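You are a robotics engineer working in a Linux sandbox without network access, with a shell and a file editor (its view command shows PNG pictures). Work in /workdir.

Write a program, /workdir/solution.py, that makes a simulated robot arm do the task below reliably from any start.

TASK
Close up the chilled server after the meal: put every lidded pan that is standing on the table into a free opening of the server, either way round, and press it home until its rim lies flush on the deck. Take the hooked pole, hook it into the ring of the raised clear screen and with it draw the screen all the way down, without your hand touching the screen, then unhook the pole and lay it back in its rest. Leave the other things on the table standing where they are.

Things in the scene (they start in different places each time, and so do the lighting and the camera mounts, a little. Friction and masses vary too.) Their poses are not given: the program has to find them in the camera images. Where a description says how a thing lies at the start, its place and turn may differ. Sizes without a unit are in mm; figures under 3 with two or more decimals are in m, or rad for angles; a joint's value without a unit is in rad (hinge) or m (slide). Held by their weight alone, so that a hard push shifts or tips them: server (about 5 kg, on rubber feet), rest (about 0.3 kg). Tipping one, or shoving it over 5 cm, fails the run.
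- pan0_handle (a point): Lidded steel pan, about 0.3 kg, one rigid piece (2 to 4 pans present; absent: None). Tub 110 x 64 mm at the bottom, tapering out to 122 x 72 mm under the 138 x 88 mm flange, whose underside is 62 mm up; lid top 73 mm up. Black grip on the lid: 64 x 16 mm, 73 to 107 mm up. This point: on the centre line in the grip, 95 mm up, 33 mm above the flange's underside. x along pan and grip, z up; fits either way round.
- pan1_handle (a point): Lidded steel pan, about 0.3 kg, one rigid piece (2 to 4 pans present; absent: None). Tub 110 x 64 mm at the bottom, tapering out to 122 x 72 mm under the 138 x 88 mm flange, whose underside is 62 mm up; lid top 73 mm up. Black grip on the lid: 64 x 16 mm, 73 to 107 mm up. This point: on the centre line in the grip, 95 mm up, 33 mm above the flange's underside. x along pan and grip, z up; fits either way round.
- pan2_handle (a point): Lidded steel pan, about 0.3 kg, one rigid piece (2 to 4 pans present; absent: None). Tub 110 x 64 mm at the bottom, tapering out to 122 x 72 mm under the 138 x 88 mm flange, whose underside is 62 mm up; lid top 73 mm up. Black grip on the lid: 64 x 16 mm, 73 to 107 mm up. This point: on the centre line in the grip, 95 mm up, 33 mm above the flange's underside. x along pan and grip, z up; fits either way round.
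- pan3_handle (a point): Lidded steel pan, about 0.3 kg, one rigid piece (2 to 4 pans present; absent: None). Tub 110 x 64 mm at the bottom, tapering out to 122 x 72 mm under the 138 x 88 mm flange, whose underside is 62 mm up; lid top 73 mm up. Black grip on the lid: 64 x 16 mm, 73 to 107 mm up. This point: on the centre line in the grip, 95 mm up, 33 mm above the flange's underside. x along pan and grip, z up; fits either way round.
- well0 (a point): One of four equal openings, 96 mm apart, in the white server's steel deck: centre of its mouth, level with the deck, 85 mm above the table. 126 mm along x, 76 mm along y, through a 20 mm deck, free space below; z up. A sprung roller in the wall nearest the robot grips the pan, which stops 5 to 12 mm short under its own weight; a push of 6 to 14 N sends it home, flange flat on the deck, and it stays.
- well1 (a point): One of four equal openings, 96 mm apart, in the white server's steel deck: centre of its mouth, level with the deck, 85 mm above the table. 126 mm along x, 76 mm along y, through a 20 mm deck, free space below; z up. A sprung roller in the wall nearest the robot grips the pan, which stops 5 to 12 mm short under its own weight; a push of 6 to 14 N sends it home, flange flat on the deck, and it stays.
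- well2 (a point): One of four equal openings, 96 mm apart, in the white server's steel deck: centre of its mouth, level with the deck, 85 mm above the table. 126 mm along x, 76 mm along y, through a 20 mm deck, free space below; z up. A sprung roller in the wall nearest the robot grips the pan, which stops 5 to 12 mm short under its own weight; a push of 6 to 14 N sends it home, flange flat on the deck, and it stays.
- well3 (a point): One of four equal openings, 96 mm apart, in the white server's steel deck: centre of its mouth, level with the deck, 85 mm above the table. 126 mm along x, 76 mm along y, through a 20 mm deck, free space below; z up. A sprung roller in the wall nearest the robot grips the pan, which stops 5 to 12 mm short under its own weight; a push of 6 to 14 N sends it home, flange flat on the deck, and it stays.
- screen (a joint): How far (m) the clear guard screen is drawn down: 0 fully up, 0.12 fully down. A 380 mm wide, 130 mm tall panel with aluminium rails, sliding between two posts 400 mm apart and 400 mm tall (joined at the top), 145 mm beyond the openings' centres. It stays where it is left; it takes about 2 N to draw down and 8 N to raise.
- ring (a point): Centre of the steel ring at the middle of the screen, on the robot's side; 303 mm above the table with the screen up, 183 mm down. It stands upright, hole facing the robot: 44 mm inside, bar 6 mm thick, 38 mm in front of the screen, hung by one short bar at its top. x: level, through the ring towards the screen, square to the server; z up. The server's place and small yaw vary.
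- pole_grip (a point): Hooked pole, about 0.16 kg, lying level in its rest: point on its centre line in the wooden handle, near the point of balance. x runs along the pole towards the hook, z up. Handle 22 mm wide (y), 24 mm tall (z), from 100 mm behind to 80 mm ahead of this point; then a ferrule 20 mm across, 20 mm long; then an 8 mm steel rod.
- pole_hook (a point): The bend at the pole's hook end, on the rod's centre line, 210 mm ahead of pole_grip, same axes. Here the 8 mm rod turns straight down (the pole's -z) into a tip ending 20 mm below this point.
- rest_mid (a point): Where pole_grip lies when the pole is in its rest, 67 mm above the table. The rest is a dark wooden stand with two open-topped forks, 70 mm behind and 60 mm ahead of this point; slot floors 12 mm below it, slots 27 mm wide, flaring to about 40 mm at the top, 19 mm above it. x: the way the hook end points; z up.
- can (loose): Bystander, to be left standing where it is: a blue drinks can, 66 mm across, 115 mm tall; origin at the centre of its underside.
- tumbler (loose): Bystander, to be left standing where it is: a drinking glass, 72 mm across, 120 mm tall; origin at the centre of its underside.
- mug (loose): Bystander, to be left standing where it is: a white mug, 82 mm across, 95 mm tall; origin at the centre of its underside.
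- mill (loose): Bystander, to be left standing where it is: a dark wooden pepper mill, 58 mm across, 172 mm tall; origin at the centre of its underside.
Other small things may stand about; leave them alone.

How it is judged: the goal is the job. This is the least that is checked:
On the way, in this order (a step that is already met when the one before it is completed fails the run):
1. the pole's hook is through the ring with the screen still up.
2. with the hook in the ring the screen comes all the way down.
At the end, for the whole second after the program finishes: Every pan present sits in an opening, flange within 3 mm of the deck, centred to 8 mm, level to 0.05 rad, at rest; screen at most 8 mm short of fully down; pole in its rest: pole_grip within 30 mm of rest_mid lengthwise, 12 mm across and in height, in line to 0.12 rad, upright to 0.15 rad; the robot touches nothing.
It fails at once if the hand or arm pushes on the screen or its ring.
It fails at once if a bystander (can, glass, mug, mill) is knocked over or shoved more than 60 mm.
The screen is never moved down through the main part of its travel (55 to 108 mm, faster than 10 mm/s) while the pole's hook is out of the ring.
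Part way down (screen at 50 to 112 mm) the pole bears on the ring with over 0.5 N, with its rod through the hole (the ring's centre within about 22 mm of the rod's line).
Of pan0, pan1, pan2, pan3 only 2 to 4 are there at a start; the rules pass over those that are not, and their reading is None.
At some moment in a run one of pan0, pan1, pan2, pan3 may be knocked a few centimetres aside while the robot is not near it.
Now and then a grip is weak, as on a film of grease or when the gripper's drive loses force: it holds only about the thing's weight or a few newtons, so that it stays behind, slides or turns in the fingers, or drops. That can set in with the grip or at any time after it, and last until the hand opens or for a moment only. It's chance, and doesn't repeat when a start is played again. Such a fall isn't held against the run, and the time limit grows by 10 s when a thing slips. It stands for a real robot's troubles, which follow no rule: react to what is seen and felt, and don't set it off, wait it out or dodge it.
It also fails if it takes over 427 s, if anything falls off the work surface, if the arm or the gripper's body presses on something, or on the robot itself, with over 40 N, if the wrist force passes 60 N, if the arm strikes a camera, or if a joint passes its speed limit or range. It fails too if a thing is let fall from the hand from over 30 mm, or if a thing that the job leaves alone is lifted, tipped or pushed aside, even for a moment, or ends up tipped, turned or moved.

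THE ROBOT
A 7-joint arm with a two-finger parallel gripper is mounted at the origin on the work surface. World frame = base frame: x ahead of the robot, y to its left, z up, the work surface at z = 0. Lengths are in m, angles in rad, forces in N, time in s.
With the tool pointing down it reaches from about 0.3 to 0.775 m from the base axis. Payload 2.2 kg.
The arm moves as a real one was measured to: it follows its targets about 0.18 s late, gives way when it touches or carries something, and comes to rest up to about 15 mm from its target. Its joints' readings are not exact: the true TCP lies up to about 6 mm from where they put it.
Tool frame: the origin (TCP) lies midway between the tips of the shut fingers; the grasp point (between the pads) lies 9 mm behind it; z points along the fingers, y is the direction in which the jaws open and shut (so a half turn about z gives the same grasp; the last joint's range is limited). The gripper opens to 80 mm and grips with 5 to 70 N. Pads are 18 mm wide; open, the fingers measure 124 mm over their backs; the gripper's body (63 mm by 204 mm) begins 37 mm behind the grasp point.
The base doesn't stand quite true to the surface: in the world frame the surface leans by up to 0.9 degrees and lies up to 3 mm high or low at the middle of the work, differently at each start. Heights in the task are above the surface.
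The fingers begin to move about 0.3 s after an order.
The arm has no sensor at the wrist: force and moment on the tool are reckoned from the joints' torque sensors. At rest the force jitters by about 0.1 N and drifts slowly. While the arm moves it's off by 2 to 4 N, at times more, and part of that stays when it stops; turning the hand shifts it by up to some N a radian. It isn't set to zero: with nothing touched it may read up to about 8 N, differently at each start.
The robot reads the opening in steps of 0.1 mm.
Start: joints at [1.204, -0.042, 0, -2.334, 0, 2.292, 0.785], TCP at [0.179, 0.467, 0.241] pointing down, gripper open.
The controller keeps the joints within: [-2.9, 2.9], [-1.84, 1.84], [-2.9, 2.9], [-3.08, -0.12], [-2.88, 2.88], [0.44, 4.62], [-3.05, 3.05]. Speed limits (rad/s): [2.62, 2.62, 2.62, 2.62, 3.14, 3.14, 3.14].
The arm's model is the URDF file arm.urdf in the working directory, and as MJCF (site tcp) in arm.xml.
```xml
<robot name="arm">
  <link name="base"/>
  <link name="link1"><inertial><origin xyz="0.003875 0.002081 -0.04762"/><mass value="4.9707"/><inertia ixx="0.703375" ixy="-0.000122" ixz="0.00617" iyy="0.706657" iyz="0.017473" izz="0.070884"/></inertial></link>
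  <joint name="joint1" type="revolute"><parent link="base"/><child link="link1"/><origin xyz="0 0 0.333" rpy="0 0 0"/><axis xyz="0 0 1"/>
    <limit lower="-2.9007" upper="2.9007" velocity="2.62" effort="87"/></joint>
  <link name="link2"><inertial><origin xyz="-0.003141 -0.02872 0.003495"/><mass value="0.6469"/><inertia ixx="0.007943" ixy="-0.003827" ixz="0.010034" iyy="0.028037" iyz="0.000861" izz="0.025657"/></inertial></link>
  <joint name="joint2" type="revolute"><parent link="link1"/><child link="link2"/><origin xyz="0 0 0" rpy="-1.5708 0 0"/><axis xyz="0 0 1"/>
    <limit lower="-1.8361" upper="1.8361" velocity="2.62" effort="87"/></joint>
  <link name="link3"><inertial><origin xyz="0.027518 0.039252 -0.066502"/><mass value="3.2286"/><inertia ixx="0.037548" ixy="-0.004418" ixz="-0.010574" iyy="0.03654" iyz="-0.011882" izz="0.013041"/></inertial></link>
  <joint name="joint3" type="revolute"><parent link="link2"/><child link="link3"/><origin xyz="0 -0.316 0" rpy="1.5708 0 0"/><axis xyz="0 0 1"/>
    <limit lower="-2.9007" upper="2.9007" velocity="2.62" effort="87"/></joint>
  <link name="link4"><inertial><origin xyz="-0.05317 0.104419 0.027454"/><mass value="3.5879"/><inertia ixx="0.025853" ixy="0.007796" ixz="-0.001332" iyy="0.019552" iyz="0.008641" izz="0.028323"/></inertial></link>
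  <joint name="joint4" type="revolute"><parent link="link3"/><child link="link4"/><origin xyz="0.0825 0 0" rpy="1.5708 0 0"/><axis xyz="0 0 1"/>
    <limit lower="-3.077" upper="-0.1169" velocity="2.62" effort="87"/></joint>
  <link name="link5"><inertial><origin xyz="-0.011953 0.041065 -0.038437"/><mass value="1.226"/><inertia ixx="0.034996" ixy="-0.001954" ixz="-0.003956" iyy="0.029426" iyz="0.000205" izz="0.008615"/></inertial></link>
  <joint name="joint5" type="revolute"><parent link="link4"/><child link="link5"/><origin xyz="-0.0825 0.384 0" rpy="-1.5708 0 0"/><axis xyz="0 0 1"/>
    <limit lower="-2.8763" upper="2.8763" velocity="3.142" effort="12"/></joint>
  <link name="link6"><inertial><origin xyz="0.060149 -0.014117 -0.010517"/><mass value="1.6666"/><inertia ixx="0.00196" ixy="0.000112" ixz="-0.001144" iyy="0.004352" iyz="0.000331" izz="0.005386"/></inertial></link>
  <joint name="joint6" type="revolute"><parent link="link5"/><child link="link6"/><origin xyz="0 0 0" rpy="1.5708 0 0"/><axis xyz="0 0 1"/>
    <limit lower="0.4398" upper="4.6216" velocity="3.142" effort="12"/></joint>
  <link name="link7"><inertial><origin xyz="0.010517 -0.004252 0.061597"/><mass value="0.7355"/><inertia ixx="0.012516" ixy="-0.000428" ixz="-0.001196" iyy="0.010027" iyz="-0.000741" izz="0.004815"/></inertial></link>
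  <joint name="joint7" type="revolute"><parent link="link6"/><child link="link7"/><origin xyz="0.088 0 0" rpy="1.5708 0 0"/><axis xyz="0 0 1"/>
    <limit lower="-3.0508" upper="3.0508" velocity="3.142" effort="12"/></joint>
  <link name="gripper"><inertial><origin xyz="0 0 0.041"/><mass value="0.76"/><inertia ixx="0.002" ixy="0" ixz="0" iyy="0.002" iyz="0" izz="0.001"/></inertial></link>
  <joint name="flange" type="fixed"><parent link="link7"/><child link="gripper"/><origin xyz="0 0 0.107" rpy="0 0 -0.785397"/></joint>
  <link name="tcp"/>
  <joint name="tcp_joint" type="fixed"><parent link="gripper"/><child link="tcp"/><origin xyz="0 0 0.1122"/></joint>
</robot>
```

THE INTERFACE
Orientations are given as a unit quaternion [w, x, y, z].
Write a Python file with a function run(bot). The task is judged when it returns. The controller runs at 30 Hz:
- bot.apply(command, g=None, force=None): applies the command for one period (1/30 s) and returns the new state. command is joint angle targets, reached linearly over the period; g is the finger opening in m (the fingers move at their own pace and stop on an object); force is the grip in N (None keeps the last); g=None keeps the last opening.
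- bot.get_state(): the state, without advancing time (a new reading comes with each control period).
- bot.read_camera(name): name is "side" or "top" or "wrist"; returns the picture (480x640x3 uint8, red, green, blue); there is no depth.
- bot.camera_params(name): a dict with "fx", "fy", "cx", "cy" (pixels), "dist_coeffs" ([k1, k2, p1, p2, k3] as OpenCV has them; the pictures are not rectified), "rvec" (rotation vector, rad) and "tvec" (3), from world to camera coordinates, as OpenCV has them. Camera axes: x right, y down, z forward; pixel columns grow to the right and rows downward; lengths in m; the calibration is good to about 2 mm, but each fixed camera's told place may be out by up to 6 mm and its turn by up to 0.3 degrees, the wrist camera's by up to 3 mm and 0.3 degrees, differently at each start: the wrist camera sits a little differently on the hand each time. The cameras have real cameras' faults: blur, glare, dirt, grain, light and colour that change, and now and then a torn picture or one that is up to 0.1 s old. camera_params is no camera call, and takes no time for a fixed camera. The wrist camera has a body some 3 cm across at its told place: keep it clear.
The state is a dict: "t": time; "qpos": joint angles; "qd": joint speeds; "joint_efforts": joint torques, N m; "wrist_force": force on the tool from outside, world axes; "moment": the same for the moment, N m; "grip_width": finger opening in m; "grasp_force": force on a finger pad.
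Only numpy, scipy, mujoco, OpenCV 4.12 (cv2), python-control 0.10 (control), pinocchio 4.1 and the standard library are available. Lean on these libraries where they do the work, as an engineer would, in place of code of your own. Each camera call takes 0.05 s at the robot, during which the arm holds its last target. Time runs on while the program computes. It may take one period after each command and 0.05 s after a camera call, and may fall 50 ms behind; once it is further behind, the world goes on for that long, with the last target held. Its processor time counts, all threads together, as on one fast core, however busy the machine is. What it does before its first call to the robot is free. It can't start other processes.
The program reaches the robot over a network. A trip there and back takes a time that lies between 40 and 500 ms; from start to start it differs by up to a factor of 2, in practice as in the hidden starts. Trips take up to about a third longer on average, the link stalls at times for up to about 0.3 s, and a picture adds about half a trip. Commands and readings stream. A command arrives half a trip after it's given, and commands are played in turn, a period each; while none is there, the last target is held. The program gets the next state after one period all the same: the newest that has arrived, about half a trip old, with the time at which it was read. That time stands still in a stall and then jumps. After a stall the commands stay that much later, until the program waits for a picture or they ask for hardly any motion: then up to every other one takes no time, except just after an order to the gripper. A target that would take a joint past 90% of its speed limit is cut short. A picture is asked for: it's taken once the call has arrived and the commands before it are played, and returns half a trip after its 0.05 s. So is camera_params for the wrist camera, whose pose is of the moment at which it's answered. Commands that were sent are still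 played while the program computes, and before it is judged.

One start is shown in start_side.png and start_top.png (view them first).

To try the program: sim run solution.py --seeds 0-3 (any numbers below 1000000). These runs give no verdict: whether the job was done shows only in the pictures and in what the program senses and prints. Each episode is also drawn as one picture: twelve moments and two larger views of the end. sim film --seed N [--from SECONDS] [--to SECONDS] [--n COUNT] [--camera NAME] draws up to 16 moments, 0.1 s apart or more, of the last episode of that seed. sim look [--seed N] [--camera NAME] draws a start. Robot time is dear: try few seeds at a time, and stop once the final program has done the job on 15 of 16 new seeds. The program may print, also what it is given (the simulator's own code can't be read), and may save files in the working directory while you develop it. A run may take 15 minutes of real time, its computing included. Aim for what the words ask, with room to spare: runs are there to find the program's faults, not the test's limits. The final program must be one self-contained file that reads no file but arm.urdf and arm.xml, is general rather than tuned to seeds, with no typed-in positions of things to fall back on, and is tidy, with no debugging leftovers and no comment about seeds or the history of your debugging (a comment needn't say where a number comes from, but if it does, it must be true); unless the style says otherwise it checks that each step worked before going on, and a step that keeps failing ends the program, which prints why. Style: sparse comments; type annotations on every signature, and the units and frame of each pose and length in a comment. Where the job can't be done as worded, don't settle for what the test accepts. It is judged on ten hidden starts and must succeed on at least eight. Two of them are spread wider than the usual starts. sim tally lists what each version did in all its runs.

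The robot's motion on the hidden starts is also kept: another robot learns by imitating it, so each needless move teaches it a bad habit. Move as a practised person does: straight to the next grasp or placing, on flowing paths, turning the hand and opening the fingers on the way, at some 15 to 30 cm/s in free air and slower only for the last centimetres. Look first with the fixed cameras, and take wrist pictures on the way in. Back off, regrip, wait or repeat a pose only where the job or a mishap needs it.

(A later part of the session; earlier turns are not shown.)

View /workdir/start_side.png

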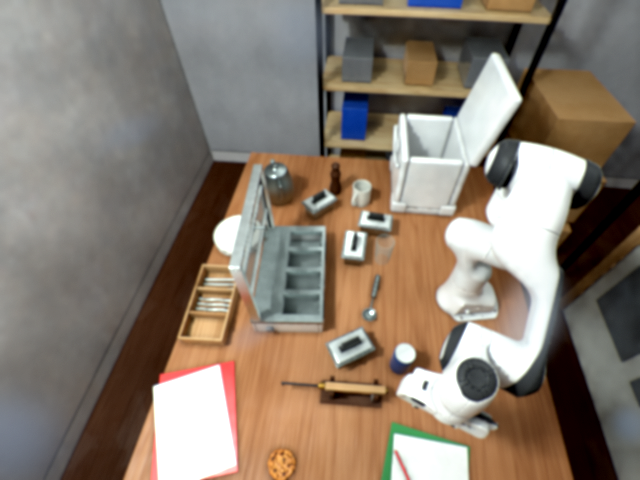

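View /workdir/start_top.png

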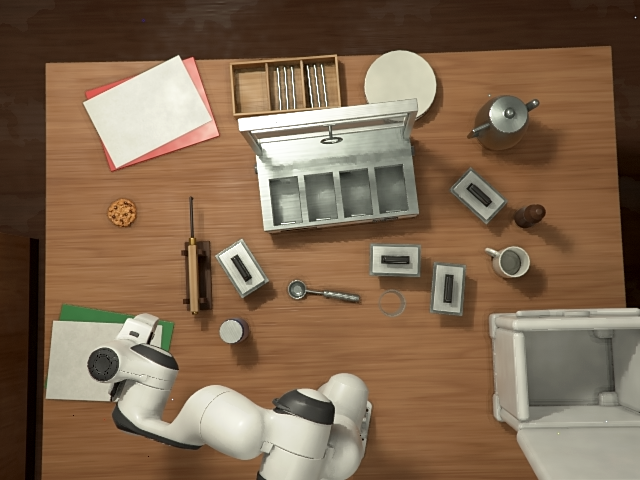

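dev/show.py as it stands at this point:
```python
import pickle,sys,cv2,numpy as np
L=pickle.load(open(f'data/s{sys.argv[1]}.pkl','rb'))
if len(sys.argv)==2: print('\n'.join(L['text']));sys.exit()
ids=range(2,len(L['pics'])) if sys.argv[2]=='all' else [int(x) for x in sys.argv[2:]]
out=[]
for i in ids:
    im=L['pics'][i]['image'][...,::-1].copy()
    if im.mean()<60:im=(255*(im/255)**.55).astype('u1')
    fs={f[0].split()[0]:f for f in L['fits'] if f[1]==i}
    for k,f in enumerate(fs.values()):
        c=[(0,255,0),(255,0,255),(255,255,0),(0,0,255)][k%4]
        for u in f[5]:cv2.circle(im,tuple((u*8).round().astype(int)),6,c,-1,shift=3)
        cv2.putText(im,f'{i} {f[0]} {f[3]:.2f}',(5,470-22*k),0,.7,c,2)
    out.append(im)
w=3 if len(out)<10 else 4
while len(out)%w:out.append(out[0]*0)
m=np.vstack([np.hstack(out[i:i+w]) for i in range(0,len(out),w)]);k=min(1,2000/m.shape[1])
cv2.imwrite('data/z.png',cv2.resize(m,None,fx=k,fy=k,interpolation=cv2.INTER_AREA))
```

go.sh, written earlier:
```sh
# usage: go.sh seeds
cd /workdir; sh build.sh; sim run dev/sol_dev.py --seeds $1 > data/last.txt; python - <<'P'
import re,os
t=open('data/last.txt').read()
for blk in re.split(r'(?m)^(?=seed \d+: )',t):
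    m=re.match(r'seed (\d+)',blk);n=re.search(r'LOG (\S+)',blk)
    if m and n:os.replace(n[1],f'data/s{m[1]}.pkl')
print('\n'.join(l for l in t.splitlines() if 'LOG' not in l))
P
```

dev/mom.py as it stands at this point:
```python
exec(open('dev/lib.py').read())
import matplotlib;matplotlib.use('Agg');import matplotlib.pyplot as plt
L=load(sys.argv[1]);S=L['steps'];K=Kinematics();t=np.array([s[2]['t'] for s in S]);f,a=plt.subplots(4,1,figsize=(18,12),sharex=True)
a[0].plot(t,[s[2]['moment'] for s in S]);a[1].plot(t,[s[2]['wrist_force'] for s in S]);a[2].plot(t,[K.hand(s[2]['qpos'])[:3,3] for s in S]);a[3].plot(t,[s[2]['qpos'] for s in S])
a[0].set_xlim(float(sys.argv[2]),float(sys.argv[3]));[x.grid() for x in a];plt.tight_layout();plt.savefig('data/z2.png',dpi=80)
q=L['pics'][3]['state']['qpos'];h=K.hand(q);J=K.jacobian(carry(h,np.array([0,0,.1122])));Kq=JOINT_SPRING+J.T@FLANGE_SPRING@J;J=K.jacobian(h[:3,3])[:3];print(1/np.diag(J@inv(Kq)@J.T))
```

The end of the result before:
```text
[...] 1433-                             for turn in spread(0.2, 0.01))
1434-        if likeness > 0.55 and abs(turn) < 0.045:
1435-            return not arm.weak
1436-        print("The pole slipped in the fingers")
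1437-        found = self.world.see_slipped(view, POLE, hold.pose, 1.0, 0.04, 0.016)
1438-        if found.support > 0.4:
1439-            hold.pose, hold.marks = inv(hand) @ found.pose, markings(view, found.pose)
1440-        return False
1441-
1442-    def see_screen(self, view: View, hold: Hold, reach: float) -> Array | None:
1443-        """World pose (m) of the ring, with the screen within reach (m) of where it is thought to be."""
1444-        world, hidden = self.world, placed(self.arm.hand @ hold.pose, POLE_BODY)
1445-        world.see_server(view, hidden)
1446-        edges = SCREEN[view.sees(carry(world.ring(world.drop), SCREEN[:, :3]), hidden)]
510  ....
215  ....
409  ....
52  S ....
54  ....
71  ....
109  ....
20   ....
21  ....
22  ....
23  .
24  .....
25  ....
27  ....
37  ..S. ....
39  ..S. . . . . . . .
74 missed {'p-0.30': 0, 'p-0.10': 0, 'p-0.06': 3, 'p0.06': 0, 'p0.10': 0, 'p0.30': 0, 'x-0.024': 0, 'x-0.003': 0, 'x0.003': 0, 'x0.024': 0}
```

```bash
cd /workdir && awk 'length>120' solution.py; grep -nE 'say\(|DEV|log_|[^.]log\(|seed' solution.py; md5sum solution.py; sim run solution.py --seeds 520-525 | grep -v -e drawn -e printed; sim tally | tail -1
```

```text
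fa9cd08cf529549905f27c0f8846f236  solution.py
seed 520: ran (66.97 s, 2.17 s of it while the program computed)
  peaks (forces smoothed over 0.04 s; joint_speed as a share of its limit): {'wrist_N': 25.64, 'joint_speed': 0.59}
    Done: pans seated, screen down, pole in its rest
seed 521: ran (44.92 s, 1.43 s of it while the program computed)
  peaks (forces smoothed over 0.04 s; joint_speed as a share of its limit): {'wrist_N': 24.32, 'joint_speed': 0.4}
    Done: pans seated, screen down, pole in its rest
seed 522: ran (68.05 s, 1.96 s of it while the program computed)
  peaks (forces smoothed over 0.04 s; joint_speed as a share of its limit): {'wrist_N': 27.45, 'joint_speed': 0.49}
    Done: pans seated, screen down, pole in its rest
seed 523: ran (57.9 s, 1.64 s of it while the program computed)
  peaks (forces smoothed over 0.04 s; joint_speed as a share of its limit): {'wrist_N': 24.79, 'joint_speed': 0.51}
    A pan was not held firmly
    Done: pans seated, screen down, pole in its rest
seed 524: ran (13.09 s, 1.45 s of it while the program computed)
  peaks (forces smoothed over 0.04 s; joint_speed as a share of its limit): {'wrist_N': 4.55, 'joint_speed': 0.54}
    Stopped: a pan will not go into its opening
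seed 525: ran (80.43 s, 2.42 s of it while the program computed)
  peaks (forces smoothed over 0.04 s; joint_speed as a share of its limit): {'wrist_N': 26.19, 'joint_speed': 0.6}
    The pole slipped in the fingers
    Done: pans seated, screen down, pole in its rest
6 run
version 20, solution.py as it stands: 6 runs, on seeds 520-525; peak wrist force 27 N, highest fall 18 mm, largest shift of a thing to be left alone 0 mm
```

```bash
cd /workdir && cp $(ls pics/film_*_524.png | tail -1) data/z1.png; sh go.sh 524 | tail -7; python dev/show.py 524 | head -24 | cut -c1-200; python dev/show.py 524 0 2 3 4 >/dev/null
```

View /workdir/data/z.png

View /workdir/data/z1.png

```text
seed 524: ran (12.94 s, 1.32 s of it while the program computed)
  peaks (forces smoothed over 0.04 s; joint_speed as a share of its limit): {'wrist_N': 4.63, 'joint_speed': 0.54}
  printed:
    Stopped: a pan will not go into its opening
seed 524 drawn, picture: /workdir/pics/film_121_524.png
1 run
  1.31 plan 0.236 [ 0.     0.    -0.006  0.     0.     0.   ] 3 0
  4.72 pan 1.05 pic 2 sup 0.83 n 220 sc 1.28 [ 0.4291 -0.1084  0.0978] [ 1.5005 -0.0027 -0.0019]
  4.72 moved [-0.0087  0.0025  0.0028 -0.0018 -0.0027  0.0344] False
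  9.72 held pic 3 sup 0.46 n 85 sc 0.48 [0.5934 0.145  0.2093] [-0.0539  0.002   0.0041]
  9.91 slipped pic 3 sup 0.39 n 80 sc 0.48 [0.5941 0.145  0.2088] [-0.0541 -0.0159  0.0039]
  9.97 server pic 3 sup 0.65 n 153 sc 0.68 [0.5903 0.0034 0.0911] [-0.0393 -0.0025  0.007 ]
 10.32 held pic 4 sup 0.47 n 89 sc 0.48 [0.5935 0.145  0.2096] [-0.0548  0.0027  0.0041]
 10.48 slipped pic 4 sup 0.50 n 94 sc 0.48 [0.5928 0.145  0.2083] [-0.0549 -0.022   0.0041]
 10.48 server pic 4 sup 0.69 n 162 sc 0.68 [0.5901 0.0034 0.0909] [-0.0373 -0.0032  0.0092]
 10.83 held pic 5 sup 0.46 n 84 sc 0.47 [0.5934 0.145  0.2093] [-0.0539  0.0027  0.0042]
 10.99 slipped pic 5 sup 0.42 n 80 sc 0.47 [0.5942 0.1449 0.2086] [-0.0542 -0.0139  0.0042]
 10.99 server pic 5 sup 0.70 n 161 sc 0.69 [0.5901 0.0034 0.0909] [-0.0372 -0.0034  0.0102]
 11.37 held pic 6 sup 0.47 n 88 sc 0.46 [0.5933 0.145  0.2092] [-0.054  0.002  0.004]
 11.55 slipped pic 6 sup 0.43 n 88 sc 0.47 [0.5944 0.1449 0.2084] [-0.0541 -0.0087  0.004 ]
 11.55 server pic 6 sup 0.66 n 155 sc 0.69 [0.5901 0.0028 0.0908] [-0.0372 -0.0045  0.0113]
```

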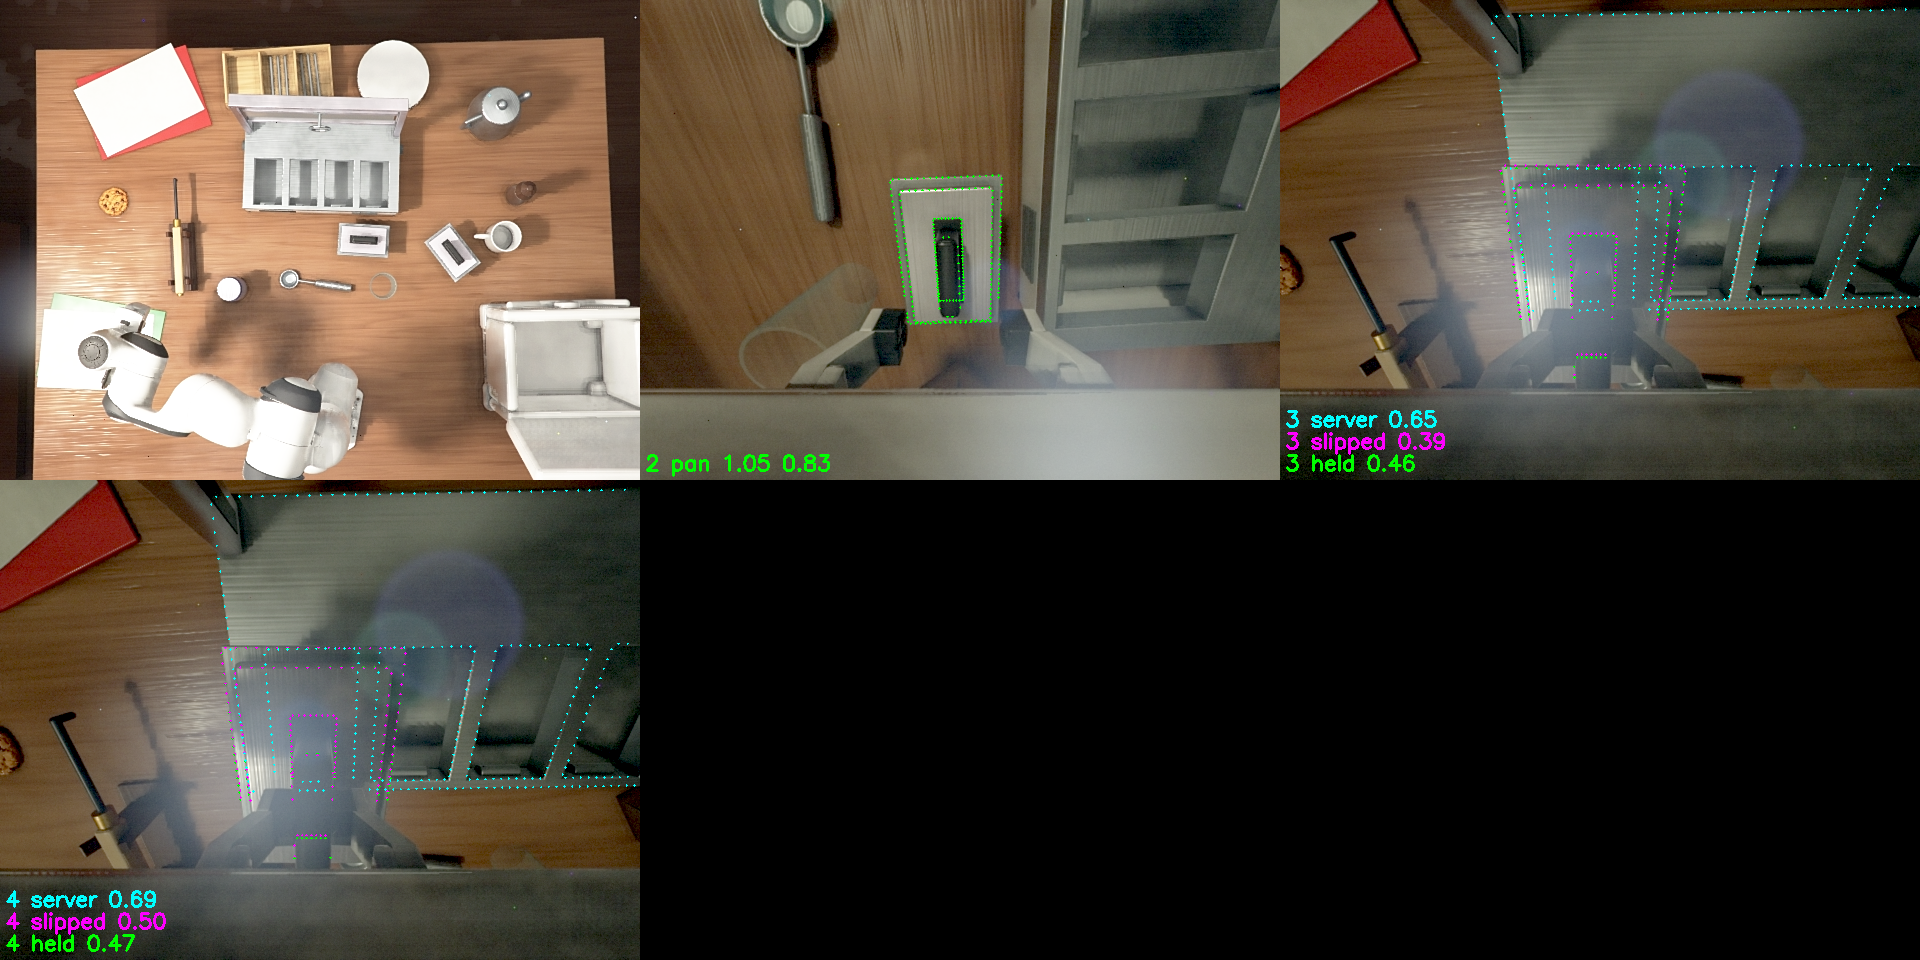

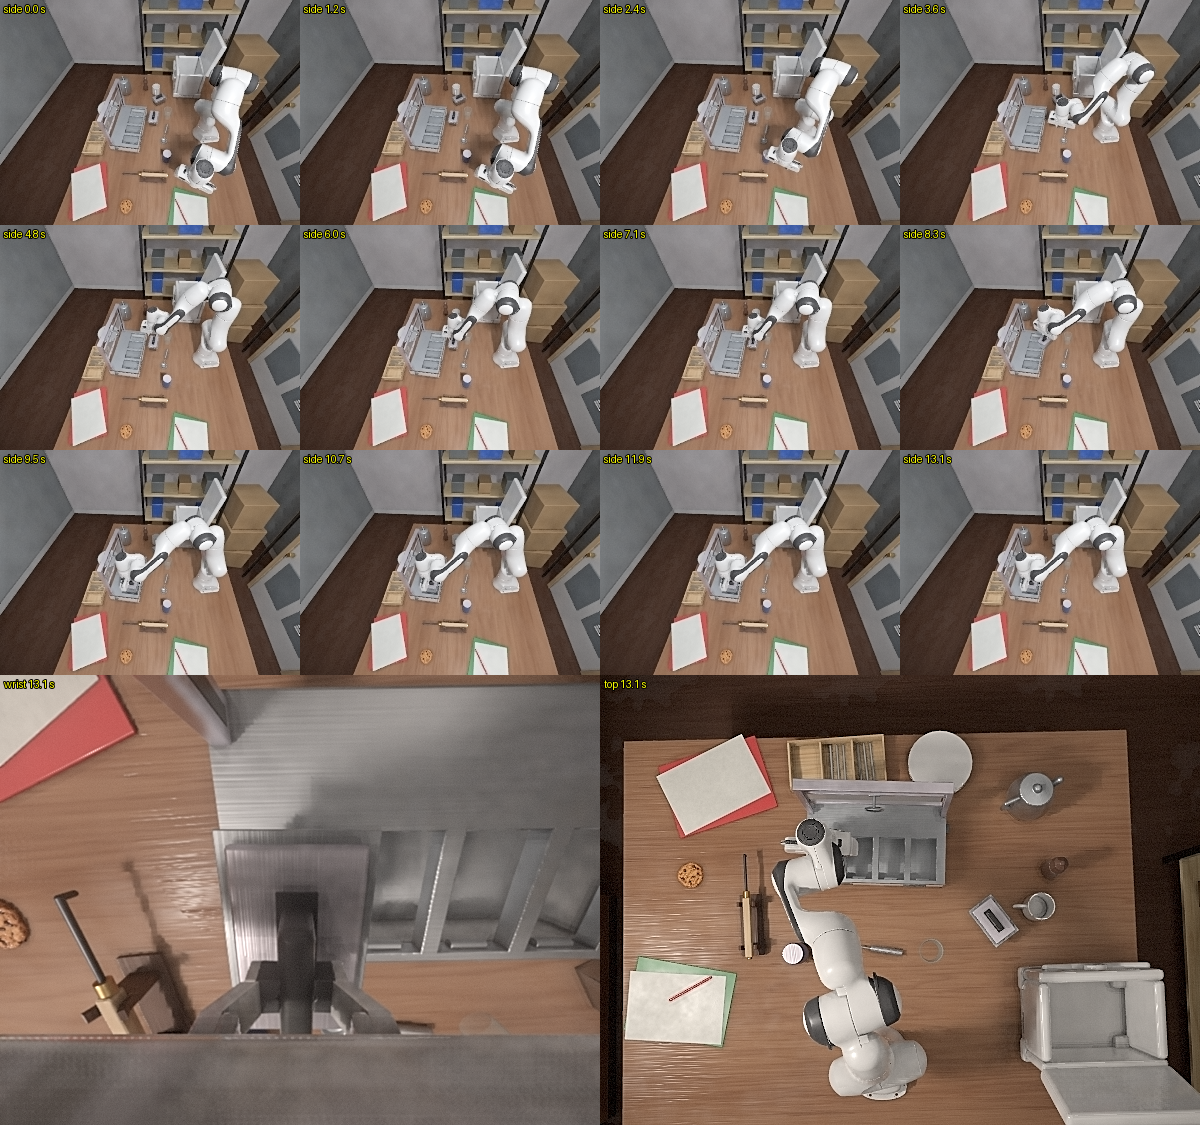

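```bash
cd /workdir && cat > dev/glare.py <<'E'
exec(open('dev/lib.py').read())
import io,contextlib,collections
np.set_printoptions(precision=2)
rng=np.random.default_rng(int(sys.argv[1]));yy,xx=np.mgrid[:480,:640]
def glared(p):
    c=rng.uniform((200,60),(440,380));r=np.hypot(xx-c[0],yy-c[1]);g=(rng.uniform(90,140)*np.exp(-r**2/2/rng.uniform(60,110)**2)+12)[...,None]*[.9,.95,1.1]
    im=p['image']*rng.uniform(.55,.8);im=im+g*(1-im/255)+rng.normal(0,2.5,im.shape);return dict(p,image=im.clip(0,255).astype('uint8'))
class A:pass
R=collections.defaultdict(list)
for s in sys.argv[2:]:
    L=load(s);srv=None
    for f in L['fits']:
        k=f[0].split()[0];p=L['pics'][f[1]]
        if k=='server':srv=f[2]
        if k not in('pan','held','server','pole','gripped','hold','screen'):continue
        v=view_of(glared(p));W=World.__new__(World);W.arm=a=A();a.hand=p['hand'];a.width=p['width'];a.weak=False;a.look=lambda:v;W.seated={};W.server=srv;W.server_seen=True
        err=lambda P:norm(offset(f[2],P)[:3])*1000
        if k=='pan':
            r=see_pan(v,[f[2]@shifted((.005,.005,.003))],.075,[]);R[k].append((r is not None,err(r) if r is not None else 0))
        if k=='held':
            J=PanJob(W);J.held=inv(a.hand)@f[2]@shifted((.001,0,.001));ok=J.see_held(v,False);R[k].append((bool(ok),err(a.hand@J.held)))
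        if k=='server' and abs(a.hand[2,3]-.205)<.02 and abs(eul(a.hand)[4])<.1 and not 0.02<a.width<.025:
            W.server=f[2]@shifted((.008,-.006,.004));W.server_seen=False;W.adopt=lambda *x:0;W.see_server(v,placed(a.hand@J.held,PAN_BODY));R[k].append((W.server_seen,err(W.server) if W.server_seen else 0))
        if k=='pole':
            J2=ScreenJob(W);ok=J2.find_pole([f[2]@shifted((.005,.005,-.004))],.04);R[k].append((ok,err(W.pole) if ok else 0))
        if k=='gripped':H0=inv(a.hand)@f[2],p['width'],markings(view_of(p),f[2])
        if k=='hold':
            W.see_slipped=lambda *x:Fit(None,0,0,0)
            with contextlib.redirect_stdout(io.StringIO()):R[k].append((ScreenJob(W).check_hold(v,Hold(*H0)),0))
        if k=='screen' and f[3]>.3:
            d=float(f[0].split()[1]);W.drop=0 if d<.05 else .12;W.seated={i:W.well(i) for i in(0,3)};r=ScreenJob(W).see_screen(v,Hold(*H0),.04 if d<.05 else .018);R[k+'%d'%(d>.05)].append((r is not None,err(r) if r is not None else 0))
for k,r in R.items():r=np.array(r);print(k,len(r),'ok %.2f'%r[:,0].mean(),'worst mm',np.sort(r[:,1])[-5:])
E
export OMP_NUM_THREADS=1 OPENBLAS_NUM_THREADS=1; S="510 409 54 71 109 20 21 22 24 25 27"; for i in 0 1 2; do python dev/glare.py $i $S > /tmp/g$i 2>&1 & done; wait; tail -n 20 /tmp/g[012]; p=$(sim film --seed 525 --from 52 --to 74 --n 16 --camera wrist | sed 's/picture: //'); cp $p data/z.png
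```

View /workdir/data/z.png

```text
==> /tmp/g0 <==
pan 30 ok 1.00 worst mm [1.48 2.11 3.47 4.46 8.86]
held 58 ok 0.79 worst mm [1.41 1.41 1.41 2.67 4.33]
server 29 ok 0.97 worst mm [ 2.03  2.11  2.3   2.4  10.14]
pole 23 ok 1.00 worst mm [ 1.9   2.41  4.92  5.56 11.09]
hold 45 ok 1.00 worst mm [0 0 0 0 0]
screen0 11 ok 1.00 worst mm [0.66 0.71 0.72 0.78 1.24]
screen1 11 ok 1.00 worst mm [1.11 1.31 2.4  3.15 5.92]

==> /tmp/g1 <==
pan 30 ok 1.00 worst mm [0.96 0.97 2.16 3.45 8.8 ]
held 58 ok 0.72 worst mm [1.41 2.04 2.47 2.62 4.34]
server 29 ok 0.93 worst mm [ 1.29  2.03  2.1   2.4  10.15]
pole 23 ok 1.00 worst mm [ 2.31  2.51  4.9   5.59 11.17]
hold 45 ok 0.98 worst mm [0 0 0 0 0]
screen0 11 ok 1.00 worst mm [0.63 0.65 0.7  0.77 1.3 ]
screen1 11 ok 1.00 worst mm [1.08 1.08 1.58 3.59 5.86]

==> /tmp/g2 <==
pan 30 ok 1.00 worst mm [1.41 2.44 3.44 4.86 8.94]
held 58 ok 0.86 worst mm [1.41 1.41 1.43 2.46 4.33]
server 29 ok 0.93 worst mm [ 1.33  1.66  2.03  2.1  10.15]
pole 23 ok 1.00 worst mm [ 3.02  3.37  4.91  5.69 11.15]
hold 45 ok 0.98 worst mm [0 0 0 0 0]
screen0 11 ok 1.00 worst mm [0.7  0.77 0.79 1.03 1.35]
screen1 11 ok 1.00 worst mm [1.09 1.25 1.5  3.46 3.87]
```

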